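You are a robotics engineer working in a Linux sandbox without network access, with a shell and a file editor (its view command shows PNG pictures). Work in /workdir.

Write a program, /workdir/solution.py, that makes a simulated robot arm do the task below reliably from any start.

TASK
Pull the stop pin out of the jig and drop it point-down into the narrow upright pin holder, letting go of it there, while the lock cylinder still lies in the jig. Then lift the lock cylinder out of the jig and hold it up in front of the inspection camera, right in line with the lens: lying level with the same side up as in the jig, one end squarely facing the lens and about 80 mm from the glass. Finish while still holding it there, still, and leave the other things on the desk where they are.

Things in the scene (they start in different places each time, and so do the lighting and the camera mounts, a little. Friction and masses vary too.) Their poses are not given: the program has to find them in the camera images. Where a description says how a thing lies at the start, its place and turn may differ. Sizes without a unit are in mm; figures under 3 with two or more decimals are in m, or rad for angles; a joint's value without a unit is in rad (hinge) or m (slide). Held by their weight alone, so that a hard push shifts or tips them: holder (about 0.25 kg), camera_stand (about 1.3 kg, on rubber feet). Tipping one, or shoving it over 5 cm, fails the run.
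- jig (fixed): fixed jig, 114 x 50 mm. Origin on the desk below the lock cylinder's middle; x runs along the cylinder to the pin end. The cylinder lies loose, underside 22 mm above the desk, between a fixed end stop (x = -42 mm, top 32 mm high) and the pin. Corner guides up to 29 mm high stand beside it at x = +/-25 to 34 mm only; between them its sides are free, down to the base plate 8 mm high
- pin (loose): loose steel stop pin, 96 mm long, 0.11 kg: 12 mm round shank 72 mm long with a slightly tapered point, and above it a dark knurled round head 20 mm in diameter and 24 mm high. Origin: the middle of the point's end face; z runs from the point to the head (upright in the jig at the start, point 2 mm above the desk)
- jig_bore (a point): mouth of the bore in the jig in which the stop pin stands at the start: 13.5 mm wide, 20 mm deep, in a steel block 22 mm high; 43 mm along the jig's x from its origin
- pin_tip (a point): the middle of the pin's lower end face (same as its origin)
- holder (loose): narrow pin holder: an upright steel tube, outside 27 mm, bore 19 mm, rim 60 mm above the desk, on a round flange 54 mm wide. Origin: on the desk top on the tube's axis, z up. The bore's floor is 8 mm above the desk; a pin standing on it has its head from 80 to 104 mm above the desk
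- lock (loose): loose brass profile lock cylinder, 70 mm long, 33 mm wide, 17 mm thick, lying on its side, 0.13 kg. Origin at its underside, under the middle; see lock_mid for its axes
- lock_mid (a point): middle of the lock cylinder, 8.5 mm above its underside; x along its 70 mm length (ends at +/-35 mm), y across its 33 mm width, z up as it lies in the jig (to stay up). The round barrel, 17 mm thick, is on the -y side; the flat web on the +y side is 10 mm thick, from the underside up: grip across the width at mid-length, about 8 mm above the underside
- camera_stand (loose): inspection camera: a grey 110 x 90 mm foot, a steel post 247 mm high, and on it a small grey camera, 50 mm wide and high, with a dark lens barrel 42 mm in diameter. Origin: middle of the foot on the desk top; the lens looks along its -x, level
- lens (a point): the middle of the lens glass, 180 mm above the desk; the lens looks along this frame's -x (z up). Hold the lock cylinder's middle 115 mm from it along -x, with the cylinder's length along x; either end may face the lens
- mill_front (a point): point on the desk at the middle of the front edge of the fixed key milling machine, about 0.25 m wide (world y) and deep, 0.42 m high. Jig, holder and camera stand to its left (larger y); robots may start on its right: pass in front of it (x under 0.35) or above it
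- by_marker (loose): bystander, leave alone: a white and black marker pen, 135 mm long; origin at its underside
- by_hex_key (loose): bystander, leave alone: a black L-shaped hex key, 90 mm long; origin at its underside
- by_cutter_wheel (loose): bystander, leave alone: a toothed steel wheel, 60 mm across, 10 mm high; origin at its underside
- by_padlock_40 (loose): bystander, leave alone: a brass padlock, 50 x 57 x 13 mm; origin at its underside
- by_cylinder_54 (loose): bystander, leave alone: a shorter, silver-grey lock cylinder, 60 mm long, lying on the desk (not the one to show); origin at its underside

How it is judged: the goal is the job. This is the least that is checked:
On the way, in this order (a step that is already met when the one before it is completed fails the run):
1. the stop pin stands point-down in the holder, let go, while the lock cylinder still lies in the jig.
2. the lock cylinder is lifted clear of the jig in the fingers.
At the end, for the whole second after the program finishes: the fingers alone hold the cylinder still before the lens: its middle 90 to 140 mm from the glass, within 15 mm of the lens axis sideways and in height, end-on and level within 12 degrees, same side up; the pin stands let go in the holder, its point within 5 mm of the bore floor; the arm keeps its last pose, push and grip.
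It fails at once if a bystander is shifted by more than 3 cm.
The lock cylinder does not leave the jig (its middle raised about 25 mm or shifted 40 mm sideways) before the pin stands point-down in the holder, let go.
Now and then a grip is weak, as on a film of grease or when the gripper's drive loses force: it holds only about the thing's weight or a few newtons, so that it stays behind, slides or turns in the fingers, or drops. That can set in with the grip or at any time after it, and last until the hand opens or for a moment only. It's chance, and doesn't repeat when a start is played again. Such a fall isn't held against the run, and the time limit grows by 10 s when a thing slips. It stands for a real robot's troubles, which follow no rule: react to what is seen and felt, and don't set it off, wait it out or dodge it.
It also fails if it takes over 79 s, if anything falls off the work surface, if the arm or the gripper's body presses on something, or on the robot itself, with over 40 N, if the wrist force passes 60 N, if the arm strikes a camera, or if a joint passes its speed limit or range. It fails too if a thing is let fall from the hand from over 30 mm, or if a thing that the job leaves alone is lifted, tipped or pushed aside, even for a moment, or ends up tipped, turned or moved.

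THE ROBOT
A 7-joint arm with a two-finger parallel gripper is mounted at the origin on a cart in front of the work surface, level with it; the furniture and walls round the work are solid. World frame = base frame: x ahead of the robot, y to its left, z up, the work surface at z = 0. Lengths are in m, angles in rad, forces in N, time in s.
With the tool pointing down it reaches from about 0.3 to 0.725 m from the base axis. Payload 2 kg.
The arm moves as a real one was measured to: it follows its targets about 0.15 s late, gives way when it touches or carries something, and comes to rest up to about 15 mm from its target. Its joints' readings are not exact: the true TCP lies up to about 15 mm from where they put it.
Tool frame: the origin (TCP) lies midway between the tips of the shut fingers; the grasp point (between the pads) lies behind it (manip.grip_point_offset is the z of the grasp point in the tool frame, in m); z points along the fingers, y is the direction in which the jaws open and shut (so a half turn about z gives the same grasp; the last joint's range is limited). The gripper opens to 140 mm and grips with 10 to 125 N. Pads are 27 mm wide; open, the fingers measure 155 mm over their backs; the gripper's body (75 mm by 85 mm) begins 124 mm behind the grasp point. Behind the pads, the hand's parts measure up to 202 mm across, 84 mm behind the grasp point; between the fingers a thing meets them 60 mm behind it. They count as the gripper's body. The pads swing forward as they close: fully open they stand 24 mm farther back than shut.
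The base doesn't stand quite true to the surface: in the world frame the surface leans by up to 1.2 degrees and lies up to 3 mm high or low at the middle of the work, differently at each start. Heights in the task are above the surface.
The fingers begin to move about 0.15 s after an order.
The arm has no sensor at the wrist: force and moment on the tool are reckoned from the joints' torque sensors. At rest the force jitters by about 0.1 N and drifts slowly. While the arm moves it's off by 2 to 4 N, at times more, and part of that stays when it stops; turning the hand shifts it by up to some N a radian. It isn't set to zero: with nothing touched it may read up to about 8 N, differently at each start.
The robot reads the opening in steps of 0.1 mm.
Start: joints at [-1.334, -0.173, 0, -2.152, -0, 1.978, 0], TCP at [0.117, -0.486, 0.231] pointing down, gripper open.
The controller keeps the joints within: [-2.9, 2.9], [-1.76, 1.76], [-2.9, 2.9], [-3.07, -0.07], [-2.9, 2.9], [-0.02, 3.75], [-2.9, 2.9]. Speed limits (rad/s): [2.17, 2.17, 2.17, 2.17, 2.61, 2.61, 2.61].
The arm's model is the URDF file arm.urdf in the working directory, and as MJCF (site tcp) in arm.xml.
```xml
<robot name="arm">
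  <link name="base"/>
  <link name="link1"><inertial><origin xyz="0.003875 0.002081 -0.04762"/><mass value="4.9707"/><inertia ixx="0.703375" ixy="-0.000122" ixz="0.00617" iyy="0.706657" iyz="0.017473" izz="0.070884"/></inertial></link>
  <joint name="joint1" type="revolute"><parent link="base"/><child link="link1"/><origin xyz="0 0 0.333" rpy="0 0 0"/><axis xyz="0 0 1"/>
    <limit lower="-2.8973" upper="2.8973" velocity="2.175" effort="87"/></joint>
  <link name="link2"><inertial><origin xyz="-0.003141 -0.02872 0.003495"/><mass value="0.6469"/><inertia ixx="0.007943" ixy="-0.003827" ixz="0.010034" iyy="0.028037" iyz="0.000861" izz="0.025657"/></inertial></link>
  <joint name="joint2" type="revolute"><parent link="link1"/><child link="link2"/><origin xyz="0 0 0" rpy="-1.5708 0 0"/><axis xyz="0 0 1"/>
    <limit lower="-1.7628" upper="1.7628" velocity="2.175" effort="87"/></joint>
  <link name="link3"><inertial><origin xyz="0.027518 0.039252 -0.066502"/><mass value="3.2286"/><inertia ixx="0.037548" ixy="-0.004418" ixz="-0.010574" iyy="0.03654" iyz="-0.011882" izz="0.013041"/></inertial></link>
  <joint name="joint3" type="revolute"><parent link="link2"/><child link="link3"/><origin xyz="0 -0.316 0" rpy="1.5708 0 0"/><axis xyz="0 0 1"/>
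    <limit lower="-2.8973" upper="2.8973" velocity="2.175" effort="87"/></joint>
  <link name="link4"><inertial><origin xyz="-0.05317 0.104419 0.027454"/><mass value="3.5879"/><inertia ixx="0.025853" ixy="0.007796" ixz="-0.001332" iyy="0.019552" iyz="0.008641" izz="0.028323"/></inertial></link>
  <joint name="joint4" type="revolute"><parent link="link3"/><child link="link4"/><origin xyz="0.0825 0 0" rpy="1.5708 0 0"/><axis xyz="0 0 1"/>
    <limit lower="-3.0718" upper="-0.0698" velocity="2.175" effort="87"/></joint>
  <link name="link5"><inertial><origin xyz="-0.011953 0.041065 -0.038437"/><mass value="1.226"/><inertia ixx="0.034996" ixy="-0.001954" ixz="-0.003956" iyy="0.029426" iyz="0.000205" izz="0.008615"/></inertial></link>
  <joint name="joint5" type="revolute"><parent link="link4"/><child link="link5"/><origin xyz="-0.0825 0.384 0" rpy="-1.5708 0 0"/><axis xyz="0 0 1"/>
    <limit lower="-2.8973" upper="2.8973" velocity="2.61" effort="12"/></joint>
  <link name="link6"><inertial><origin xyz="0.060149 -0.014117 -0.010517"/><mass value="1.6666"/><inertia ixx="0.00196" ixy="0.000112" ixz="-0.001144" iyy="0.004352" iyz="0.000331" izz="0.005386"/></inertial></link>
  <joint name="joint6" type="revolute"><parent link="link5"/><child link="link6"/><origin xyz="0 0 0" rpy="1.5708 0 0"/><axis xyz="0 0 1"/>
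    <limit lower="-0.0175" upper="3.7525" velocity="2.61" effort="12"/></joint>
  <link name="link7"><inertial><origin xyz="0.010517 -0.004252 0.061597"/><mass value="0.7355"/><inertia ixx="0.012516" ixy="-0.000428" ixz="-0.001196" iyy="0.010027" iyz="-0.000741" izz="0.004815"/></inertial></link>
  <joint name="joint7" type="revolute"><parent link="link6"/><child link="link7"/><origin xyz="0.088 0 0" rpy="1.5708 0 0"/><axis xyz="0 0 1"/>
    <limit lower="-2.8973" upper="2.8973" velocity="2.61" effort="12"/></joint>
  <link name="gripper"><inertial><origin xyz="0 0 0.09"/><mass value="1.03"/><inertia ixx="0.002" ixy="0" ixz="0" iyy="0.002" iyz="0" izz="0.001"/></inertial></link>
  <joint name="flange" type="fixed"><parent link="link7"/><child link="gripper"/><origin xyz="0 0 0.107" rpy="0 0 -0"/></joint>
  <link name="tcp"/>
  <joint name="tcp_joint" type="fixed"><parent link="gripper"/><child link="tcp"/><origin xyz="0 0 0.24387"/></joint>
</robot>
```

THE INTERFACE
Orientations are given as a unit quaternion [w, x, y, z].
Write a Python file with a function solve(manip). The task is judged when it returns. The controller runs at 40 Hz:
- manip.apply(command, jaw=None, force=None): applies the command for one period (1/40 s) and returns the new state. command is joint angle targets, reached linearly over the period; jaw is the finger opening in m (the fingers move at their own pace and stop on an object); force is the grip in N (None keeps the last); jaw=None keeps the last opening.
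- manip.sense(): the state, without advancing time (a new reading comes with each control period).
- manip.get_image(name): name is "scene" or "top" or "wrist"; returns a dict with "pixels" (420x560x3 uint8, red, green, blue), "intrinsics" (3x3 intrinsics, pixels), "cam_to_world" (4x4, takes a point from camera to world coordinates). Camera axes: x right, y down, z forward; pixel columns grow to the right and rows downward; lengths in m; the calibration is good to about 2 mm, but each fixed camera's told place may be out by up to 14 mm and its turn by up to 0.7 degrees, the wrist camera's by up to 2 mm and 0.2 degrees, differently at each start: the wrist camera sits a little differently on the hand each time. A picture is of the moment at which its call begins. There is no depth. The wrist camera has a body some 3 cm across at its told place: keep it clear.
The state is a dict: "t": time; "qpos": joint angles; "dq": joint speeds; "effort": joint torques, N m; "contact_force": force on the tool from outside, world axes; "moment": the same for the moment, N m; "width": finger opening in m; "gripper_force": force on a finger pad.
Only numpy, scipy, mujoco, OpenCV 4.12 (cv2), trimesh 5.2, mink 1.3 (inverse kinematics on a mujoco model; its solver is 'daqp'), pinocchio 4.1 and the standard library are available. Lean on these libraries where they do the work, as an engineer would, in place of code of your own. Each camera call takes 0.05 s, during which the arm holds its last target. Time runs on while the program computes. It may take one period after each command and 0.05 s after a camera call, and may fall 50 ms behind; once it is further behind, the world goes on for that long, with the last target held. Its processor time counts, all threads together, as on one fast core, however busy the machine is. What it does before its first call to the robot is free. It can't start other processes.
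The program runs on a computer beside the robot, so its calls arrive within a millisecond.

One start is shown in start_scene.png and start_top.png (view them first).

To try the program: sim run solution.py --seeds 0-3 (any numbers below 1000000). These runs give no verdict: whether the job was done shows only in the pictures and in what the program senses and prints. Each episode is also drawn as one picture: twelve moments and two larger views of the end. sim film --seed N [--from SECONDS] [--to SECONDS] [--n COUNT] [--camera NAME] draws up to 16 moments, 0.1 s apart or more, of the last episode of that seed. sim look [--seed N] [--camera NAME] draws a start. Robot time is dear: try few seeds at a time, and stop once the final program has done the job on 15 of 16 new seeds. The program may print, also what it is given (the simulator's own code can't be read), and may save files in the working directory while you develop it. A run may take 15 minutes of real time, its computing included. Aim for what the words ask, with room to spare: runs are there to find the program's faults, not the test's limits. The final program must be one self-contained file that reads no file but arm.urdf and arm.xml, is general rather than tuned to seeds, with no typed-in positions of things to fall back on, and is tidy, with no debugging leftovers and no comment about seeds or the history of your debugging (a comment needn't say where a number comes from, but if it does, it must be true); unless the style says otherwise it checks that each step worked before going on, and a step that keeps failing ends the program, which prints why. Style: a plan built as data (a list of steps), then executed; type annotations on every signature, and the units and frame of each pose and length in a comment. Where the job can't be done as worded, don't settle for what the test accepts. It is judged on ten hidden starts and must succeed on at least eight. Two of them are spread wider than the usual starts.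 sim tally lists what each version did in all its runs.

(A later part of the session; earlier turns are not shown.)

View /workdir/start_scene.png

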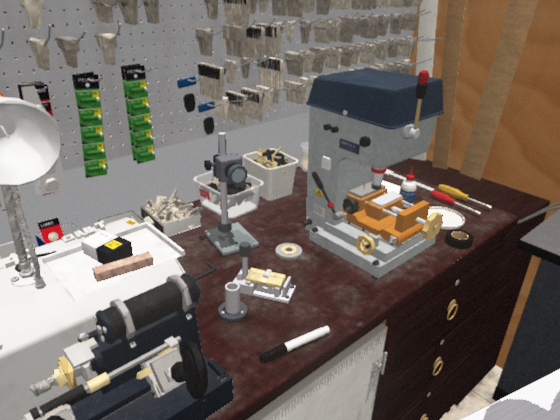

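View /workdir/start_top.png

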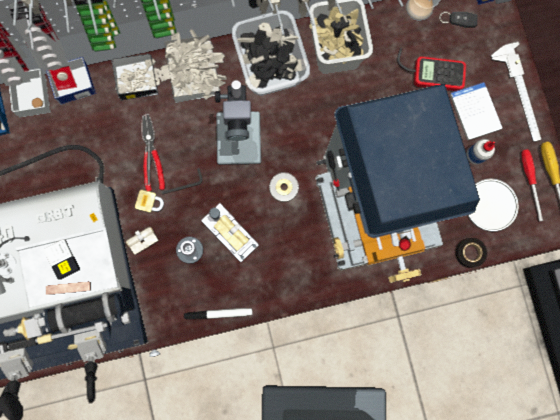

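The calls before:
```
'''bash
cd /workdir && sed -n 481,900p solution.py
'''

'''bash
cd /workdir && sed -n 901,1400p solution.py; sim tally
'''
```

```text
        self.covariance[self.part[name], self.part[name]] += 0.01 ** 2 * np.eye(3)

    def desk(self) -> Pose:
        """The desk's frame: the world frame raised and leant, about the jig, onto the desk top."""
        height, pitch, roll = self.state[self.part["desk"]]
        x, y, _ = self.state[self.part["jig"]]
        return moved(np.eye(4), (x, y, height), (roll, pitch, 0)) @ moved(np.eye(4), (-x, -y, 0))

    def thing(self, name: str) -> Pose:
        """World pose of the jig, the holder or the stand."""
        x, y, yaw = self.state[self.part[name]]
        return self.desk() @ moved(np.eye(4), (x, y, 0), (0, 0, yaw))

    def camera(self, name: str, told: Pose, readings: Array) -> Pose:
        """A camera's world pose from its told one and the joint readings (rad) of the same moment."""
        if name == "wrist":
            tool = self.kinematics.tool
            told = tool(readings + self.joint_errors) @ np.linalg.inv(tool(readings)) @ told
        return told @ moved(np.eye(4), *np.split(self.state[self.part[name]], 2))

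    def learn(self, name: str, match: Match, shot: Shot) -> bool:
        """Take in a sighting of a thing; False if it is too far from what is known to be believed."""
        def expected() -> Pose:
            camera = self.camera(shot.name, shot.image["cam_to_world"], shot.readings)
            return shot.view.camera @ np.linalg.inv(camera) @ self.thing(name)

        def offset(to: Pose) -> Array:
            return np.r_[to[:3, 3] - base[:3, 3], turn_between(base, to)]

        base, state, columns = expected(), self.state, []
        for nudge in 1e-4 * np.eye(len(state)):
            self.state = state + nudge
            columns.append(offset(expected()) / 1e-4)
        self.state, jacobian, surprise = state, np.array(columns).T, offset(match.pose)
        # The shapes are not exact, least of all in scale, which tells their distance.
        floor = np.diag([0.0003] * 3 + [0.005] * 3) ** 2
        sight = 0.01 * (match.pose[:3, 3] - shot.view.camera[:3, 3])  # m, world frame
        floor[:3, :3] += np.outer(sight, sight)
        spread = floor + jacobian @ self.covariance @ jacobian.T
        weight = np.linalg.solve(np.eye(6) + match.information @ spread, match.information)
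        if surprise @ weight @ surprise > 100:
            return False
        gain = self.covariance @ jacobian.T @ weight
        self.state = state + gain @ surprise
        self.covariance -= gain @ jacobian @ self.covariance
        self.covariance[:7, :7] += 0.0004 ** 2 * np.eye(7)  # the reading errors wander a little
        return True


class Shot(NamedTuple):
    name: str  # of the camera
    image: dict[str, Array]
    readings: Array  # rad, the joints when it was taken
    view: View


# -------------------------------------------------------------------------------------- motion

GRIP = 50.0  # N


class Arm:
    """Follows joint paths closely by making up for the drives' lag and friction."""

    PERIOD = 0.025  # s
    JOINT_SPEED = 1.4  # rad/s, highest planned
    JAW_SPEED = 0.09  # m/s
    # The drives act as springs and dampers on each joint (per rad) and on the flange (per m, per rad).
    STIFFNESS = np.array([47.0, 25.0, 47.0, 26.0, 48.0, 16.0, 23.0]), 815.0, 34.0
    DAMPING = np.array([5.2, 6.4, 6.0, 5.3, 3.6, 0.85, 2.6]), 35.0, 4.3
    FRICTION = np.array([0.9, 1.23, 0.76, 0.9, 1.28, 0.96, 1.05])  # N m
    SAG = 4.0  # N of the hand's weight that the drives do not hold up

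    def __init__(self, manip: Any, kinematics: Kinematics, estimate: Estimate) -> None:
        self.manip, self.kinematics, self.estimate = manip, kinematics, estimate
        self.wanted = deque([self.readings] * 5, maxlen=5)  # rad, as readings; the newest last
        self.trim = np.zeros(7)  # N m, builds up until a stuck joint moves

    @property
    def readings(self) -> Array:
        return np.array(self.manip.sense()["qpos"])

    @property
    def opening(self) -> float:
        return float(self.manip.sense()["width"])

    @property
    def squeeze(self) -> float:
        """Force on a finger pad (N)."""
        return float(self.manip.sense()["gripper_force"])

    @property
    def force(self) -> Array:
        """Force on the tool (N, world axes), not zeroed."""
        return np.array(self.manip.sense()["contact_force"])

    @property
    def tool(self) -> Pose:
        """Where the tool is (world frame)."""
        return self.kinematics.tool(self.readings + self.estimate.joint_errors)

    @property
    def planned(self) -> Array:
        """True joint angles (rad) from which the next move starts."""
        return self.wanted[-1] + self.estimate.joint_errors

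    def _tick(self, wanted: Array, creep: bool = True, **gripper: float) -> None:
        """One control period towards `wanted` (rad, as readings). Without `creep`, friction may hold the joints."""
        state = self.manip.sense()
        self.wanted.append(wanted)
        shift, turn = self.kinematics.flange_jacobians(state["qpos"])
        stiffness, damping = (np.diag(joint) + linear * shift.T @ shift + angular * turn.T @ turn
                              for joint, linear, angular in (self.STIFFNESS, self.DAMPING))
        speeds = np.diff(self.wanted, axis=0) / self.PERIOD  # rad/s
        error = self.wanted[0] - state["qpos"]  # rad, against the order that is taking effect now
        coming = creep * (error + 0.075 * (speeds[0] - state["dq"]))  # rad, when this order will take effect
        self.trim += self.PERIOD * (0.9 * np.tanh(coming / 0.0014) - 1.0 * self.trim)
        torque = (0.85 * damping @ speeds[-1] + self.SAG * shift[2] + self.trim
                  + 0.9 * self.FRICTION * np.tanh(speeds[-1] / 0.0034 + coming / 0.0012))
        self.manip.apply(wanted + 0.6 * coming + np.linalg.solve(stiffness, torque), **gripper)

    def home_in(self, point: Array, tolerance: float) -> None:
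        """Wait, for at most 1 s, until `point` (m, tool frame) rests within `tolerance` (m) of its place, seen from above."""
        place, calm = carry(self.kinematics.tool(self.planned), point), 0  # m, world frame
        for _ in range(round(1.0 / self.PERIOD)):
            calm = calm + 1 if np.linalg.norm((carry(self.tool, point) - place)[:2]) < tolerance else 0
            if calm == 3:
                break
            self._tick(self.wanted[-1])
        self.stand_still(0)

    def stand_still(self, duration: float) -> None:
        """Let friction hold the joints for `duration` (s)."""
        for _ in range(max(1, round(duration / self.PERIOD))):
            self._tick(self.wanted[-1], creep=False)

    def yield_here(self) -> None:
        """Take the place where the arm is as the place where it should be."""
        self.wanted.extend([self.readings] * 5)
        self.stand_still(0)

    def move(self, target: Pose, speed: float = 0.45, rest: float = 0.3, until: Callable[[], bool] = bool) -> bool:
        """Move straight to `target` (world frame) at up to `speed` (m/s); True if `until` stopped the move."""
        distance = np.linalg.norm(target[:3, 3] - self.kinematics.tool(self.planned)[:3, 3])  # m
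        path = self.kinematics.line(self.planned, target) - self.estimate.joint_errors
        legs = np.abs(np.diff(path, axis=0)).max(axis=1) / self.JOINT_SPEED  # s, at full speed
        clock = np.r_[0, np.cumsum(np.maximum(legs, distance / speed / len(legs)) + 1e-6)]
        duration = max(1.875 * clock[-1], 0.35 + 2.2 * np.sqrt(distance))  # s, for a minimum-jerk profile
        spline = CubicSpline(clock / clock[-1], path)
        times = np.arange(self.PERIOD, duration + rest + self.PERIOD, self.PERIOD)  # s
        for u in np.minimum(times / duration, 1.0):
            self._tick(spline(u ** 3 * (10 - 15 * u + 6 * u * u)))
            if until():
                self.yield_here()
                return True
        self.stand_still(0)
        return False

    def lower(self, target: Pose, speed: float, push: float) -> bool:
        """Move down to `target` (world frame) at up to `speed` (m/s); True if `push` (N) from below stopped it."""
        idle, recent = self.force[2], deque([0.0] * 2, maxlen=2)  # N

        def touching() -> bool:
            recent.append(self.force[2] - idle)
            return min(recent) > push

        return self.move(target, speed, until=touching)

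    def set_jaws(self, opening: float) -> None:
        """Drive the fingers gently to `opening` (m), or until they stop on something."""
        start = self.opening
        for jaw in np.linspace(start, opening, 2 + int(abs(opening - start) / (self.JAW_SPEED * self.PERIOD))):
            if opening < start and self.squeeze > GRIP / 2:
                break
            self.preset_jaws(jaw)
        self.preset_jaws(opening)
        self.stand_still(0.25)

    def preset_jaws(self, opening: float) -> None:
        """Start the fingers towards `opening` (m) without waiting for them."""
        self._tick(self.wanted[-1], creep=False, jaw=opening, force=GRIP)


# ------------------------------------------------------------------------------------- the job

SEEN = 0.45  # least score of a thing that counts as seen in the open
GLIMPSED = 0.28  # the same for a thing that is partly hidden, or whose place is already known
LOOK_OPENING = 0.100  # m: leaves the wrist camera a view between the fingers
PAD_HALF_WIDTH = 0.0135  # m
# A lying pin is gripped with the hand leaning this much (rad); leaning it the other way then stands the pin up.
STANDING_UP_LEANS = (0.75, 0.6, 0.45)
CLEAR_HEIGHT = 0.135  # m, world z of the TCP: over the pin, wherever it stands
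# World frame: the TCP's way round the mill, in front of it. On the right, the arm is out of the top camera's way.
RIGHT_OF_MILL, LEFT_OF_MILL = hand_down((0.30, -0.12, 0.30), -0.3), hand_down((0.31, 0.20, 0.30), 0.4)


class Item(NamedTuple):
    """A thing that the fingers take."""
    name: str
    shape: Shape
    handle: tuple[float, float, float]  # m, own frame: the point to have between the pads
    width: float  # m, at the handle
    opening: float  # m between the fingers before gripping and after letting go
    depth: float  # m, how far the fingertips should reach past the handle
    in_jig: Pose  # jig frame
    lying: Pose  # frame on the desk under its middle, with x along it: how it lies after a fall
    length_axis: int  # of its own frame


STOP_PIN = Item("pin", PIN, handle=(0, 0, 0.084), width=0.020, opening=0.044, depth=0.020,
                in_jig=PIN_IN_JIG, lying=pose((-0.048, 0, 0.0057), pitch=1.512), length_axis=2)
CYLINDER = Item("lock cylinder", LOCK, handle=(0, 0, -0.001), width=0.033, opening=0.056, depth=0.015,
                in_jig=LOCK_IN_JIG, lying=pose((0, 0, 0.0085)), length_axis=0)
# Ways to take them after a fall, with the fingers only just open, the better ones first.
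FALLEN_PIN = STOP_PIN._replace(opening=0.032)
FALLEN_PIN_HOLDS = [STOP_PIN._replace(handle=(0, 0, z), width=0.012, opening=0.024) for z in (0.054, 0.03)] + [FALLEN_PIN]
FALLEN_LOCK_HOLDS = [CYLINDER._replace(handle=(x, 0, -0.001), opening=0.046) for x in (0, 0.018, -0.018)]


class Option(NamedTuple):
    """One way to do something."""
    stops: list[tuple[Pose, float]]  # tool pose (world frame) and finger opening (m) at the end of each move
    cost: float  # m of clearance worth giving up to avoid it


def standing_pin(views: Sequence[View], upright: Pose, lean: float) -> Match:
    """The pin, by its head, where it stands within `lean` (rad) of the world pose `upright`."""
    leans = itertools.product(np.linspace(-lean, lean, 9), repeat=2)
    guesses = [moved(upright, (0, 0, 0), (x, y, 0)) for x, y in leans if np.hypot(x, y) < 1.1 * lean]
    return best_fit(views, PIN_HEAD, guesses, loose(0.0005, 0.001, 0.02, 0))


def pin_stands(views: Sequence[View], upright: Pose, lean: float) -> bool:
    """Whether every view shows the head of such a pin; to one view alone, the holder's rim can look like it."""
    at = standing_pin(views, upright, lean).pose
    core = carry(at, (PIN_HEAD.points + STOP_PIN.handle) / 2)  # m, world frame
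    return all(view.is_dark_grey(core) and view.slide(PIN_HEAD, at, 1).score > GLIMPSED for view in views)


def lock_grain(view: View, at: Pose) -> Array:
    """The brass's mottling on the upper face of the lock cylinder at a world pose; 0 near shadow edges and the cam."""
    x, y = np.meshgrid(np.linspace(-0.033, 0.033, 133), np.linspace(-0.015, 0.015, 61))  # m, its own frame
    z = np.sqrt(np.maximum(0.003 ** 2, 0.0085 ** 2 - (y + 0.008) ** 2))
    shade = np.log(view.sample(view.colours, view.project(carry(at, np.dstack([x, y, z]))))[..., 0] + 5)
    even = (cv2.morphologyEx(shade, cv2.MORPH_GRADIENT, np.ones((5, 5))) < 0.17) & (np.abs(x) > 0.006)
    even = cv2.erode(np.uint8(even), np.ones((9, 9)))
    grain = (cv2.GaussianBlur(shade, (0, 0), 0.7) - cv2.GaussianBlur(shade, (0, 0), 3.5)) * even
    profile = grain.sum(axis=1, keepdims=True) / (even.sum(axis=1, keepdims=True) + 1)
    return np.clip(grain - profile, -0.015, 0.015) * even


def over_jig(point: Array) -> bool:
    """Whether a point (m, jig frame) lies over the jig's base plate."""
    return bool(abs(point[0]) < 0.06 and abs(point[1]) < 0.027)


def squared_up(item: Item, held: Pose) -> Pose:
    """The item's pose (tool frame) once the closing pads have centred it and turned it flat against them."""
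    length = held[:3, item.length_axis]
    turned = moved(held, (0, 0, 0), np.cross(length, unit(length * (1, 0, 1))))
    return moved(turned, carry(held, item.handle) * (1, 0, 1) - carry(turned, item.handle))


class Job:
    """What is known about the scene, and the actions that the plan's steps are made of."""

    def __init__(self, manip: Any) -> None:
        self.manip = manip
        self.kinematics = Kinematics()
        self.estimate = Estimate(self.kinematics)
        self.arm = Arm(manip, self.kinematics, self.estimate)
        self.first_top = self.shoot("top")
        self.mill = np.eye(4)  # world frame
        self.resting = np.eye(4)  # jig frame: where the item now being handled last lay
        self.held = np.eye(4)  # tool frame: that item in the fingers
        self.touched: set[str] = set()  # names of the items that the fingers have reached for
        self.blocked: set[tuple[float, float, float]] = set()  # handles that the fingers could not get down to
        self.pin_placed = False
        self.grain_in_jig: Array | None = None  # of the lock cylinder's upper face

    # -- looking

    def shoot(self, name: str) -> Shot:
        readings, blockers = self.arm.readings, hand_blockers(self.arm.tool, self.arm.opening)
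        image = self.manip.get_image(name)
        camera = self.estimate.camera(name, image["cam_to_world"], readings)
        return Shot(name, image, readings, View(image, camera, blockers))

    def views(self, *names: str) -> list[View]:
        return [self.shoot(name).view for name in names]

    def sight(self, shot: Shot, name: str, shape: Shape, window: int) -> bool:
        """Look for the jig, holder or stand within `window` px of where it should be, and learn from it."""
        match = shot.view.find(shape, [self.estimate.thing(name)], window, loose(0.03, 0.03, 0.03, 0.05))
        believed = match.score > SEEN and self.estimate.learn(name, match, shot)
        shot.view.camera = self.estimate.camera(shot.name, shot.image["cam_to_world"], shot.readings)
        return believed

    def sight_all(self, shot: Shot, window: int) -> list[str]:
        """Names of the things that were sighted within `window` px."""
        shapes = {"jig": JIG_WITH_PIN, "holder": HOLDER, "stand": STAND}
        return [name for name, shape in shapes.items() if self.sight(shot, name, shape, window)]

    def find_mill(self, guesses: Iterable[Pose]) -> None:
        """Locate the mill, near one of the guesses (world frame), in the first top picture."""
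        top = self.first_top
        top.view.camera = self.estimate.camera("top", top.image["cam_to_world"], top.readings)
        match = top.view.find(HOOD, guesses, 27, loose(0.02, 0, 0, 0.1))
        if match.score < SEEN:
            raise StepFailed("the top camera does not show the mill")
        self.mill = match.pose

    def rest_pose(self) -> Pose:
        """Where the item now being handled last lay (world frame)."""
        return self.estimate.thing("jig") @ self.resting

    def set_rest_pose(self, at: Pose) -> None:
        """Note the world pose at which the item lies."""
        self.resting = np.linalg.inv(self.estimate.thing("jig")) @ at

    # -- choosing ways

    def clearance(self, joints: Array, opening: float, frames: dict[str, Pose]) -> float:
        """Least gap (m) between the arm and the desk or a keep-out box; `frames` take world points to each thing."""
        middles, radii = self.kinematics.spheres(joints, opening)
        gaps = [middles[:, 2]]
        for name, boxes in KEEP_OUT.items():
            points = carry(frames[name], middles)
            low, high = np.array(boxes).transpose(1, 0, 2)[:, :, None] / 1000
            outside = np.maximum(low - points, points - high)
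            gaps.extend(np.linalg.norm(np.maximum(outside, 0), axis=2) + np.minimum(outside.max(axis=2), 0))
        return float(np.min(np.array(gaps) - radii))

    def choose(self, options: Iterable[Option], room: float = 0.025) -> list[Pose]:
        """The tool poses of the reachable option that best trades its cost against clearances under `room` (m)."""
        frames = {name: np.linalg.inv(self.mill if name == "mill" else self.estimate.thing(name)) for name in KEEP_OUT}
        best, least = [], np.inf
        for option in sorted(options, key=lambda o: o.cost):
            joints, cost = self.arm.planned, option.cost
            for target, opening in option.stops:
                if cost >= least:
                    break
                try:
                    path = self.kinematics.line(joints, target)
                except StepFailed:
                    cost = np.inf
                    break
                joints, gaps = path[-1], [self.clearance(q, opening, frames) for q in path]
                # The keep-out boxes are generous, so a short move may graze them; a wide sweep may not.
                sweep = np.abs(path[-1] - path[0]).max() > 1.0
                limit = max(-0.012, min(0.012, gaps[0] - 0.005, gaps[-1] - 0.005)) if sweep else -0.012  # m
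                gap = min(room, *gaps[1:])
                cost += (room - gap) ** 2 / room if gap > limit else np.inf
            if cost < least:
                best, least = [target for target, _ in option.stops], cost
        if not best:
            raise StepFailed("the arm has no clear way to get there")
        return best

    # -- getting to know the scene

    def survey(self) -> None:
        """Find jig, holder, stand and mill anywhere on the desk ahead, in the fixed cameras."""
        self.first_top = self.shoot("top")
        view, freedom = self.first_top.view, loose(0.01, 0, 0.01, 0.1)
        rounds = [view.slide(HOLDER, guess, 15) for guess in grid((0.3, 0.7), (0.05, 0.5), 0.05, 0)]
        steel_rounds = [m.pose for m in rounds if m.score > GLIMPSED  # the cutter wheel has a brass hub
                        and np.percentile(view.yellowness(carry(m.pose, HOLDER.points)), 80) < 25]
        found = {
            "jig": view.find(JIG_WITH_PIN, grid((0.35, 0.65), (0.1, 0.5), 0.1, 1.35), 27, freedom),
            "holder": view.find(HOLDER, steel_rounds, 4, freedom),
            "stand": view.find(STAND, grid((0.55, 0.85), (0.1, 0.5), 0.1, 0.75), 27, freedom),
        }
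        for name, match in found.items():
            if match.score < SEEN:
                raise StepFailed(f"the top camera does not show the {name}")
            self.estimate.put(name, match.pose)
        self.sight_all(self.first_top, 4)
        self.sight_all(self.shoot("scene"), 30)
        self.find_mill(grid((0.5, 0.7), (-0.1, 0.1), 0.1, 0.6))

    def pass_mill(self) -> None:
        self.arm.preset_jaws(LOOK_OPENING)
        if self.arm.tool[1, 3] < RIGHT_OF_MILL[1, 3]:
            self.arm.move(RIGHT_OF_MILL, 0.6, rest=0)
        self.arm.move(LEFT_OF_MILL, 0.6, rest=0.1)
        if np.linalg.norm(self.arm.tool[:3, 3] - LEFT_OF_MILL[:3, 3]) > 0.03:
            raise StepFailed("the arm did not follow")

    def look_over_desk(self) -> None:
        """A first wrist picture, with the hand turned well aside so that the joints' errors can be told apart."""
        middle = (self.estimate.thing("jig")[:3, 3] + self.estimate.thing("holder")[:3, 3]) / 2  # m, world frame
        options = [Option([(hand_down(middle + (-back, aside, 0.2), 1.3), LOOK_OPENING)], 0.1 * (aside + back))
                   for aside in (0.04, 0.08, 0.12) for back in (0, 0.05, 0.1)]  # m along world y and -x
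        self.arm.move(*self.choose(options, 0.05))
        if not self.sight_all(self.shoot("wrist"), 50):
            raise StepFailed("the wrist camera shows neither jig nor holder")

    def look_at_stand(self) -> None:
        lens = self.estimate.thing("stand") @ LENS
        facing = hand_down((-0.12, 0.008, 0.07), 0, -0.35)  # lens frame
        options = [Option([(lens @ pose(yaw=yaw) @ facing, LOOK_OPENING)], 0.01 * abs(yaw))
                   for yaw in np.arange(-1.2, 0.5, 0.2)]
        self.arm.move(*self.choose(options, 0.035))
        if "stand" not in self.sight_all(self.shoot("wrist"), 25):
            raise StepFailed("the wrist camera does not show the stand")
        self.find_mill([self.estimate.desk() @ pose((*self.mill[:2, 3], 0), heading(self.mill[:3, 0]))])

    # -- handling either item

    def locate(self, item: Item, in_place: Callable[[Sequence[View]], bool]) -> None:
        """Unless `in_place` sees the item where it belongs, move the arm out of the way and search the desk for it."""
        self.resting = item.in_jig
        if item.name not in self.touched or in_place(self.views("wrist", "scene")):
            return
        for stop in (LEFT_OF_MILL, RIGHT_OF_MILL):
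            self.arm.move(stop, 0.6, rest=0)
        top, scene = self.shoot("top"), self.shoot("scene")
        self.arm.move(LEFT_OF_MILL, 0.6, rest=0)
        if not self.pin_placed:
```

```text
            self.estimate.loosen("holder")
            for shot in (top, scene):
                self.sight(shot, "holder", HOLDER, 15)
        if not in_place([top.view, scene.view]):
            self.set_rest_pose(self.search(item, top.view, scene.view))

    def search(self, item: Item, top: View, scene: View) -> Pose:
        """World pose of a fallen item, looked for where the top picture has changed since the start."""
        top.keep_changes(self.first_top.view)
        desk, area = self.estimate.desk(), ((0.4, 0.7), (0.12, 0.42), 0.15)  # m, world frame
        flat = [top.slide(item.shape, desk @ spot @ item.lying, 40) for spot in grid(*area, np.pi)]
        starts = [(match, item.lying) for match in sorted(flat, key=lambda m: -m.score)[:5]]
        if item is STOP_PIN:
            upright = max((top.slide(PIN_HEAD, desk @ spot, 40) for spot in grid(*area, 0)), key=lambda m: m.score)
            starts.append((upright, np.eye(4)))
        fits = []
        for match, attitude in starts:  # it may lie on something, or lean against it
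            spot = match.pose @ np.linalg.inv(attitude)  # world frame
            nearer = unit(top.camera[:3, 3] - spot[:3, 3])
            guesses = [moved(spot, height * nearer, slope * spot[:3, 1]) @ attitude
                       for height in np.arange(0, 0.045, 0.007) for slope in np.arange(-0.6, 0.7, 0.15)
                       if abs(slope) < 0.01 + 30 * height]
            fits.append(best_fit([top, scene], item.shape, guesses, loose(0.005, 0.001, 0.03, 0.1)))
        found = max(fits, key=lambda m: m.score)
        if score([top], item.shape, found.pose) < GLIMPSED:
            raise StepFailed(f"the top camera does not show where the {item.name} fell")
        return self.settled_lock(found.pose, top) if item is CYLINDER else found.pose

    def settled_lock(self, at: Pose, top: View) -> Pose:
        """A fallen lock cylinder's world pose, put right where its silhouette leaves doubt."""
        barrel, web = top.yellowness(carry(at, [(0, -0.01, 0.005), (0, 0.01, 0.005)]))  # m, its own frame
        if barrel > web:  # at mid-length the web is brass, while the barrel has a grey cam
            at = at @ pose(yaw=np.pi)
        flat = self.estimate.desk() @ pose((*at[:2, 3], 0), heading(at[:3, 0])) @ CYLINDER.lying
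        return flat if at[2, 3] - flat[2, 3] < 0.006 and np.linalg.norm(turn_between(at, flat)) < 0.08 else at

    def bare_desk(self, points: Array) -> Array:
        """How far (px, first top picture) each point (m, world frame) lies from anything but the reddish desk."""
        top = self.first_top.view
        room = cv2.distanceTransform(np.uint8(top.colours[..., 1] > 0.2 * top.colours[..., 0]), cv2.DIST_L2, 3)
        return top.sample(room, top.project(points)[:, None])

    def finger_room(self, hold: Item) -> float:
        """The share of the fingers' footprint beside the resting item that is bare desk; -1 if they were stopped there."""
        if hold.handle in self.blocked:
            return -1.0
        at = self.rest_pose()
        beside = pose(carry(at, hold.handle), heading(at[:3, hold.length_axis]))  # world frame
        footprint = [(x, side * (hold.opening / 2 + y), 0)  # m, in that frame
                     for x in np.linspace(-0.016, 0.016, 5) for y in (0, 0.006, 0.012) for side in (1, -1)]
        return float(np.mean(self.bare_desk(carry(beside, footprint)) > 0))

    def grasp(self, item: Item, yaw: float, pitch: float, roll: float = 0.0) -> Pose:
        """Tool pose (world frame) that takes the resting item as deep as the desk or the jig's plate allows.

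        The hand's angles are in rad, in the jig's frame.
        """
        handle = carry(self.resting, item.handle)  # m, jig frame
        floor = 0.002  # m, jig frame: how low the fingers may go
        if over_jig(handle):
            floor = 0.013 if abs(handle[0]) < 0.007 else 0.031  # between the corner guides, or over them
        # How far (m) the lowest corner of the open fingers lies below the TCP.
        corner = PAD_HALF_WIDTH * abs(np.sin(pitch)) + (item.opening / 2 + 0.004) * abs(np.sin(roll))
        depth = np.clip((handle[2] - floor - corner) / np.cos(pitch), -0.003, item.depth)
        return self.estimate.thing("jig") @ hand_down(handle, yaw, pitch) @ pose(roll=roll) @ pose((0, 0, depth))

    def take(self, item: Item, above: Pose, grasp: Pose, standoff: float) -> None:
        """From `above`, look at the resting item from `standoff` (m) over `grasp` (world poses); go down and grip."""
        in_jig = np.allclose(self.resting, item.in_jig)
        self.touched.add(item.name)
        self.arm.preset_jaws(item.opening)
        tool = self.arm.tool
        if np.linalg.norm((tool - grasp)[:2, 3]) > 0.02 or np.linalg.norm(turn_between(tool, grasp)) > 0.2:
            self.arm.move(above, rest=0)
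        self.arm.move(moved(grasp, standoff * UP))
        expected, wrist = self.rest_pose(), self.shoot("wrist")
        if not in_jig:
            guesses = [moved(expected, (0, 0, 0), yaw * UP) for yaw in np.arange(-0.3, 0.31, 0.075)]
            seen = wrist.view.find(item.shape, guesses, 30, loose(0.005, 0.002, 0.005, 0.05)).pose
            ray = unit((seen - wrist.view.camera)[:3, 3])  # one picture says little about the distance along it
            seen = moved(seen, ray * (ray @ (carry(expected, item.handle) - carry(seen, item.handle))))
            match = fit([wrist.view], item.shape, seen, loose(0.0005, 0.0005, 0.005, 0.02))
        elif item is STOP_PIN:
            self.sight(wrist, "jig", JIG_WITH_PIN, 15)
            match = standing_pin([wrist.view], self.rest_pose(), 0.08)
        else:
            self.sight(wrist, "jig", JIG, 15)
            match = wrist.view.find(LOCK, [self.rest_pose()], 8, loose(0.003, 0.0005, 0.003, 0.05))
        if match.score < GLIMPSED:
            raise Lost(f"the wrist camera does not show the {item.name}")
        if not (in_jig and item is STOP_PIN):  # there the bore, not the leaning head, is the place to grip
            self.set_rest_pose(match.pose)
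        if item.shape is LOCK:
            self.check_lock_face(wrist.view, match.pose)
        was, now = (carry(at, item.handle) for at in (expected, self.rest_pose()))  # m, world frame
        grasp = pose(now, turn_between(expected, self.rest_pose())[2]) @ pose(-was) @ grasp
        if self.arm.lower(grasp, 0.08 if in_jig else 0.05, 7):
            if self.arm.tool[2, 3] - grasp[2, 3] > 0.005:
                self.blocked.add(item.handle)
                raise Lost(f"the fingers met something on the way down to the {item.name}")
            self.arm.move(moved(self.arm.tool, 0.002 * UP))
        self.held = squared_up(item, np.linalg.inv(self.arm.tool) @ match.pose)
        self.arm.set_jaws(0)
        self.arm.yield_here()
        if not self.holding(item):
            raise Lost(f"the fingers closed to {1000 * self.arm.opening:.0f} mm, so they missed the {item.name}")
        if self.weak():
            raise Lost(f"the fingers press the {item.name} with only {self.arm.squeeze:.0f} N")

    def weak(self) -> bool:
        return self.arm.squeeze < 0.6 * GRIP

    def holding(self, item: Item) -> bool:
        return 0.35 * item.width < self.arm.opening < item.width + 0.008  # the fingers flex by some mm

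    def carry_to(self, item: Item, target: Pose, speed: float, rest: float = 0.3) -> None:
        """Move the tool to `target` (world frame) at up to `speed` (m/s), stopping if the item drops."""
        if self.arm.move(target, speed, rest, until=lambda: not self.holding(item)):
            raise Lost(f"the {item.name} slipped out of the fingers")

    def see_held(self, item: Item) -> Pose:
        """Measure the item in the fingers (tool frame); it may have slid down the pads or swung between them."""
        if not self.holding(item):
            raise Lost(f"the {item.name} slipped out of the fingers")
        tool, handle = self.arm.tool, carry(self.held, item.handle)  # handle: m, tool frame
        views = wrist, scene = self.views("wrist", "scene")
        x, y, z = tool[:3, :3].T
        lever = (tool @ self.held)[:3, 3] - carry(tool, handle)  # m, world frame
        freedom = np.array([np.r_[0.0005 * axis, 0, 0, 0] for axis in (x, y, z)]
                           + [np.r_[np.cross(turn, lever), turn] for turn in (0.004 * x, 0.01 * y, 0.01 * z)])
        steady = fit([wrist], item.shape, tool @ self.held, freedom).pose
        # The scene camera knows the hand's place only to some 2 mm: that much disagreement is its own.
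        error = (fit([scene], item.shape, steady, loose(0.001, 0.001, 0, 0)).pose - steady)[:3, 3]
        scene.camera = moved(scene.camera, -np.clip(error, -0.002, 0.002))
        swung = [tool @ pose(handle, 0, swing) @ pose(-handle) @ self.held for swing in np.arange(-0.9, 0.91, 0.09)]
        slid = [moved(at, -drop * UP) for at in swung for drop in np.arange(0, item.depth + 0.01, 0.004)]
        slipped = best_fit(views, item.shape, slid, 3 * freedom)
        return np.linalg.inv(tool) @ (slipped.pose if slipped.score > score(views, item.shape, steady) + 0.06 else steady)

    def grip_failing(self, item: Item, seen: Pose) -> bool:
        """Whether the grip feels weak or the item, as `seen` (tool frame), has moved in it."""
        slide = np.linalg.norm(carry(seen, item.handle) - carry(self.held, item.handle))  # m
        if slide > 0.004 or abs(turn_between(self.held, seen)[1]) > 0.09:
            self.held = seen
            return True
        return self.weak()

    def put_down(self, item: Item) -> None:
        """Set the item down at its rest pose and let go of it, so that it can be gripped afresh."""
        rest, options = self.rest_pose(), []
        for share in (1.0, 0.5, 0.0):  # how much of the item's swing in the fingers the hand makes up for
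            tool = rest @ np.linalg.inv(self.held)
            swing = turn_between(tool, self.arm.tool) @ tool[:3, 1]  # rad
            tool = tool @ pose(pitch=(1 - share) * swing)
            tool = moved(tool, rest[:3, 3] - (tool @ self.held)[:3, 3])
            height = np.clip(self.arm.tool[2, 3] - tool[2, 3], 0, 0.115)  # m
            options.append(Option([(moved(tool, height * UP), item.width), (tool, item.opening)], 0.02 * (1 - share)))
        above, down = self.choose(options, 0.01)
        if np.linalg.norm(self.arm.tool[:3, 3] - above[:3, 3]) > 0.003:
            self.carry_to(item, above, 0.35)
        self.arm.lower(moved(down, -0.001 * UP), 0.12, 7)
        self.arm.set_jaws(item.opening)

    def lift(self, item: Item, height: float) -> None:
        """Raise the gripped item by `height` (m), having checked after the first bit that it comes along."""
        start = self.arm.tool
        up = self.estimate.desk()[:3, 2]
        self.carry_to(item, moved(start, 0.01 * up), 0.1)
        if self.arm.tool[2, 3] - start[2, 3] < 0.005:
            self.arm.move(start)
            raise Lost(f"the {item.name} is caught on something")
        if self.grip_failing(item, self.see_held(item)):
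            self.put_down(item)
            raise Lost(f"the {item.name} does not come up with the fingers")
        self.carry_to(item, moved(start, height * up), 0.25, rest=0)

    def lay_clear(self, item: Item, attitudes: Sequence[Pose]) -> None:
        """Put the gripped item on the barest spot of the desk, in one of the `attitudes` (that spot's frame)."""
        desk, lifted = self.estimate.desk(), moved(self.arm.tool, 0.12 * UP)  # world frame
        places = [desk @ spot @ at for spot in grid((0.44, 0.64), (0.12, 0.42), 0.02, 0) for at in attitudes]
        room = self.bare_desk(np.vstack([carry(at, item.shape.points[::12]) for at in places]))
        barest = np.argsort(-room.reshape(len(places), -1).min(axis=1))[:100:2]
        tools = [places[i] @ np.linalg.inv(self.held) for i in barest]  # world frame
        *_, down = self.choose(
            Option([(lifted, item.width), (moved(tool, 0.1 * UP), item.width), (tool, item.opening)], 0.002 * rank)
            for rank, tool in enumerate(tools))
        self.lift(item, 0.12)
        self.set_rest_pose(down @ self.held)
        self.put_down(item)
        self.blocked.clear()
        self.back_off(item)

    def back_off(self, item: Item) -> None:
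        """Open the fingers and raise them clear of everything but the stand."""
        if self.arm.squeeze > 1.0 or self.arm.opening < item.width + 0.003:
            self.arm.set_jaws(max(item.opening, self.arm.opening + 0.016))
        if self.arm.tool[2, 3] < CLEAR_HEIGHT - 0.005:
            self.arm.move(moved(self.arm.tool, (CLEAR_HEIGHT - self.arm.tool[2, 3]) * UP), 0.25)

    # -- the pin

    def pin_in_holder(self, views: Sequence[View]) -> bool:
        self.pin_placed = pin_stands(views, self.estimate.thing("holder") @ PIN_IN_HOLDER, 0.1)
        return self.pin_placed

    def find_pin(self) -> None:
        self.back_off(STOP_PIN)
        self.locate(STOP_PIN, lambda views: pin_stands(views, self.rest_pose(), 0.08) or self.pin_in_holder(views))

    def over_holder(self, tool: Pose, held: Pose, height: float) -> Pose:
        """The world pose nearest `tool` with the pin (`held`, tool frame) upright, `height` (m) up the holder's axis."""
        holder = self.estimate.thing("holder")
        turn = Rotation.align_vectors([holder[:3, 2]], [(tool @ held)[:3, 2]])[0].as_rotvec()
        tool = moved(tool, (0, 0, 0), turn * (np.linalg.norm(turn) > 0.035))
        return moved(tool, carry(holder, (0, 0, height)) - (tool @ held)[:3, 3])

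    def pin_grasps(self, hold: Item, ways: Iterable[tuple[float, float, float]], rise: float) -> list[Pose]:
        """Tool poses (world frame) `rise` (m) above and at the pin, for the best yaw, pitch (rad, jig frame) and cost."""
        grasps = [(self.grasp(hold, yaw, pitch), cost) for yaw, pitch, cost in ways]
        return self.choose(Option([(moved(grasp, rise * UP), hold.opening), (grasp, hold.opening)], cost)
                           for grasp, cost in grasps)

    def lying_pin_grasps(self, hold: Item, leans: Sequence[float]) -> list[Pose]:
        """The same for a lying pin, the fingers leaning towards its point by one of `leans` (rad), best the first."""
        axis = self.resting[:3, 2]  # jig frame
        ways = [(heading(side * axis), side * lean, cost + 0.03 * abs(lean - leans[0])) for lean in leans
                for side, cost in ((1, 0.0), (-1, 0.02))]  # best with the point on the wrist camera's side
        return self.pin_grasps(hold, ways, 0.13)

    def pin_is_upright(self) -> bool:
        return bool(self.resting[2, 2] > 0.9)

    def pin_is_handy(self) -> bool:
        """Whether the pin is placed, or can be gripped so that the hand can stand it up."""
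        if self.pin_placed or self.pin_is_upright():
            return True
        try:
            return self.finger_room(FALLEN_PIN) > 0.9 and bool(self.lying_pin_grasps(FALLEN_PIN, STANDING_UP_LEANS))
        except StepFailed:
            return False

    def lay_pin_clear(self) -> None:
        """Move a pin that fell awkwardly to a bare part of the desk, with its head towards the robot."""
        hold = max(FALLEN_PIN_HOLDS, key=self.finger_room)
        self.take(hold, *self.lying_pin_grasps(hold, (0.0, -0.25, 0.25, -0.5)), 0.04)
        self.lay_clear(hold, [pose(yaw=yaw) @ hold.lying for yaw in (3.0, 4.3)])

    def grip_pin(self) -> None:
        if self.pin_is_upright():  # any yaw will do; best the one that keeps the wrist's bulges off the mill
            slim = heading(self.mill[:3, 0]) + 0.3 - heading(self.estimate.thing("jig")[:3, 0])
            ways = [(slim + turn, pitch, 0.005 * abs(turn) + 0.03 * abs(pitch))
                    for turn in np.arange(-2.0, 1.7, 0.2) for pitch in (0, -0.2, -0.4)]
            self.take(STOP_PIN, *self.pin_grasps(STOP_PIN, ways, 0.075), 0.05)
        else:
            self.take(FALLEN_PIN, *self.lying_pin_grasps(FALLEN_PIN, STANDING_UP_LEANS), 0.04)

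    def lift_pin(self) -> None:
        self.lift(STOP_PIN, 0.085 if self.pin_is_upright() else 0.14)

    def carry_pin(self) -> None:
        """Bring the pin just beyond the holder, where the wrist camera sees both apart, and measure them."""
        options = []
        for spin in np.arange(-3.0, 3.1, 0.3):
            turned = moved(self.kinematics.tool(self.arm.planned), (0, 0, 0), spin * UP)
            over, down = (self.over_holder(turned, self.held, height) for height in (PIN_CARRY_HEIGHT, 0.008))
            beyond = moved(over, 0.028 * np.cross(UP, over[:3, 1]))
            stops = [(beyond, STOP_PIN.width), (over, STOP_PIN.width), (down, STOP_PIN.opening)]
            options.append(Option(stops, 0.005 * abs(spin)))
        self.carry_to(STOP_PIN, self.choose(options)[0], 0.3)
        if not any(self.sight(self.shoot(camera), "holder", HOLDER, 20) for camera in ("wrist", "scene")):
            self.estimate.loosen("holder")
            raise StepFailed("the cameras do not show the holder where it was")
        self.held = self.see_held(STOP_PIN)

    def insert_pin(self) -> None:
        over = self.over_holder(self.arm.tool, self.held, PIN_CARRY_HEIGHT)
        self.carry_to(STOP_PIN, over, 0.08, rest=0.15)
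        self.arm.home_in(self.held[:3, 3], 0.0008)
        self.arm.lower(self.over_holder(over, self.held, PIN_IN_HOLDER[2, 3] - 0.003), 0.08, 6)
        if not self.holding(STOP_PIN):
            raise Lost("the pin slipped out of the fingers")
        height = (np.linalg.inv(self.estimate.thing("holder")) @ self.arm.tool @ self.held)[2, 3]  # m, holder frame
        if height > RIM_HEIGHT - 0.02:
            self.carry_to(STOP_PIN, over, 0.1)
            self.estimate.loosen("holder")
            raise StepFailed("the pin met the holder's rim")

    def release_pin(self) -> None:
        self.back_off(STOP_PIN)
        if self.pin_in_holder(self.views("wrist", "scene")):
            return
        jig = self.estimate.thing("jig")  # the hand may hide the pin: look again with it over the jig
        self.arm.move(*self.choose(Option([(jig @ hand_down((0, aside, 0.16), 0), STOP_PIN.opening)], 0.1 * aside)
                                   for aside in (0, 0.03, 0.06)))
        if not self.pin_in_holder(self.views("scene")):
            raise Lost("the cameras do not show the pin standing in the holder")

    # -- the lock cylinder

    def lock_in_jig(self, views: Sequence[View]) -> bool:
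        match = fit(views, LOCK, self.rest_pose(), loose(0.001, 0.0005, 0.005, 0.02))
        return bool(match.score > SEEN and np.linalg.norm((match.pose - self.rest_pose())[:3, 3]) < 0.004)

    def find_lock(self) -> None:
        self.back_off(CYLINDER)
        self.locate(CYLINDER, self.lock_in_jig)

    def check_lock_face(self, view: View, at: Pose) -> None:
        """The two faces are alike in shape, so the grain must tell which is up (`at`: world frame)."""
        grain = lock_grain(view, at)
        if self.grain_in_jig is None:
            self.grain_in_jig = grain
        if np.sum(self.grain_in_jig * grain[:, ::-1]) > np.sum(self.grain_in_jig * grain):
            raise StepFailed("the lock cylinder has fallen upside down and cannot be shown the right way up")

    def on_show(self, held: Pose) -> Pose:
        """Tool pose (world frame) that shows the lock cylinder (`held`, tool frame) to the lens."""
        end = pose(yaw=0 if held[0, 0] > 0 else np.pi)
        return self.estimate.thing("stand") @ ON_SHOW @ end @ np.linalg.inv(held)

    def lock_grasps(self, hold: Item) -> list[Pose]:
        """Tool poses (world frame) above and at the cylinder; the hand leans only to keep off the mill, here or at the lens."""
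        options, axis = [], self.resting[:3, 0]  # axis: jig frame
        for side, pitch, roll in itertools.product((1, -1), (0, -0.2, -0.35, -0.5, 0.2), (0, -0.07, -0.14, -0.2)):
            grasp = self.grasp(hold, heading(side * axis), pitch, roll)
            above = moved(grasp, (CLEAR_HEIGHT - grasp[2, 3]) * UP)
            shown = self.on_show(np.linalg.inv(grasp) @ self.rest_pose())
            stops = [(above, hold.opening), (grasp, hold.opening), (above, hold.width), (shown, hold.width)]
            options.append(Option(stops, 0.02 * abs(pitch) + roll ** 2 + 0.1 * (grasp[0, 0] < 0)))
        return self.choose(options)[:2]

    def grip_lock(self) -> None:
        if over_jig(self.resting[:3, 3]):  # keep the fingers between the corner guides
            along = float(np.clip(-self.resting[0, 3] * self.resting[0, 0], -0.02, 0.02))  # m, the cylinder's frame
            hold = CYLINDER._replace(handle=(along, *CYLINDER.handle[1:]))
        else:
            hold = max(FALLEN_LOCK_HOLDS, key=self.finger_room)
        try:
            above, grasp = self.lock_grasps(hold)
        except StepFailed:
            self.blocked.add(hold.handle)
            raise
        self.take(hold, above, grasp, 0.04)

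    def lift_lock(self) -> None:
        self.lift(CYLINDER, CLEAR_HEIGHT - self.arm.tool[2, 3])

    def show_lock(self) -> None:
        (target,) = self.choose([Option([(self.on_show(self.held), CYLINDER.width)], 0)])
        wanted = target @ self.held  # world frame
        self.carry_to(CYLINDER, target, 0.25)
        self.arm.home_in(self.held[:3, 3], 0.001)
        first = self.see_held(CYLINDER)
        failing = self.grip_failing(CYLINDER, first)
        if not failing:
            self.arm.stand_still(0.4)
            second = self.see_held(CYLINDER)
            creep = np.abs(carry(second, LOCK.points) - carry(first, LOCK.points)).max()  # m
            recognised = score(self.views("wrist"), LOCK, self.arm.tool @ second) > GLIMPSED
            failing = self.grip_failing(CYLINDER, second) or creep > 0.0012 or not recognised
        if failing:
            self.put_down(CYLINDER)
            raise Lost("the lock cylinder did not sit firmly in the fingers")
        at = self.arm.tool @ self.held
        if np.linalg.norm(at[:3, 3] - wanted[:3, 3]) > 0.004 or np.linalg.norm(turn_between(at, wanted)) > 0.06:
            raise StepFailed("the lock cylinder is not in line with the lens")


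def grid(xs: tuple[float, float], ys: tuple[float, float], step: float, yaw: float) -> list[Pose]:
    """Poses on the desk every `step` between bounds (m, world frame), each turned every way within +/- `yaw` (rad)."""
    spots = itertools.product(*(np.arange(low, high + step / 2, step) for low, high in (xs, ys)))
    return [moved(np.eye(4), (x, y, 0), turn * UP) for x, y in spots for turn in np.arange(-yaw, yaw + 0.01, 0.15)]


# ------------------------------------------------------------------------------------ the plan

class Step(NamedTuple):
    name: str
    action: Callable[[Job], None]  # raises StepFailed unless its check passes
    if_failed: str  # the step to go on from when the check fails
    if_lost: str = ""  # the same when the item is gone
    skip: Callable[[Job], bool] | None = None


def pin_placed(job: Job) -> bool:
    return job.pin_placed


PLAN = [
    Step("survey", Job.survey, "survey"),
    Step("pass mill", Job.pass_mill, "pass mill"),
    Step("look over desk", Job.look_over_desk, "look over desk"),
    Step("look at stand", Job.look_at_stand, "look over desk"),
    Step("find pin", Job.find_pin, "find pin"),
    Step("lay pin clear", Job.lay_pin_clear, "find pin", "find pin", Job.pin_is_handy),
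    Step("grip pin", Job.grip_pin, "find pin", "find pin", pin_placed),
    Step("lift pin", Job.lift_pin, "find pin", "find pin", pin_placed),
    Step("carry pin", Job.carry_pin, "carry pin", "find pin", pin_placed),
    Step("insert pin", Job.insert_pin, "carry pin", "find pin", pin_placed),
    Step("release pin", Job.release_pin, "find pin", "find pin", pin_placed),
    Step("find lock", Job.find_lock, "find lock"),
    Step("grip lock", Job.grip_lock, "grip lock", "find lock"),
    Step("lift lock", Job.lift_lock, "find lock", "find lock"),
    Step("show lock", Job.show_lock, "show lock", "find lock"),
]
TRIES = 4  # of any one step


def execute(plan: Sequence[Step], job: Job) -> None:
    """Run the steps in order, going back where one fails, until the plan ends or a step keeps failing."""
    names, failures, index = [step.name for step in plan], Counter(), 0
    while index < len(plan):
        step, index = plan[index], index + 1
        if step.skip and step.skip(job):
            continue
        print(f"{job.manip.sense()['t']:5.1f} s  {step.name}")
        try:
            step.action(job)
        except StepFailed as failure:
            failures[step.name] += 1
            if failures[step.name] == TRIES:
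                print(f"Giving up: '{step.name}' failed {TRIES} times; {failure}.")
                return
            print(f"'{step.name}' failed: {failure}.")
            index = names.index(step.if_lost if isinstance(failure, Lost) else step.if_failed)
    print("Done: the pin is in its holder and the lock cylinder is before the lens.")


def solve(manip: Any) -> None:
    execute(PLAN, Job(manip))
version 1, dev/probe.py: 13 runs, on seeds 0-11; peak wrist force 0 N, highest fall 0 mm, largest shift of a thing to be left alone 0 mm
version 2, dev/probe2.py: 1 runs, on seeds 0; peak wrist force 2 N, highest fall 0 mm, largest shift of a thing to be left alone 0 mm
version 3, dev/probe3.py: 24 runs, on seeds 12-35; peak wrist force 0 N, highest fall 0 mm, largest shift of a thing to be left alone 0 mm
version 4, dev/wrap.py: 1 runs, on seeds 0; peak wrist force 3 N, highest fall 0 mm, largest shift of a thing to be left alone 0 mm
version 5, dev/wrap.py: 8 runs, on seeds 0-3,13-14,19; peak wrist force 7 N, highest fall 0 mm, largest shift of a thing to be left alone 0 mm
version 6, dev/drop.py: 20 runs, on seeds 4-9,15-17,20-23; peak wrist force 38 N, highest fall 147 mm, largest shift of a thing to be left alone 10 mm
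version 7, dev/drop.py: 4 runs, on seeds 8-11; peak wrist force 8 N, highest fall 135 mm, largest shift of a thing to be left alone 11 mm
version 8, dev/drop.py: 5 runs, on seeds 24-25; peak wrist force 56 N, highest fall 904 mm, largest shift of a thing to be left alone 4 mm
The program as it stands hasn't run.
```

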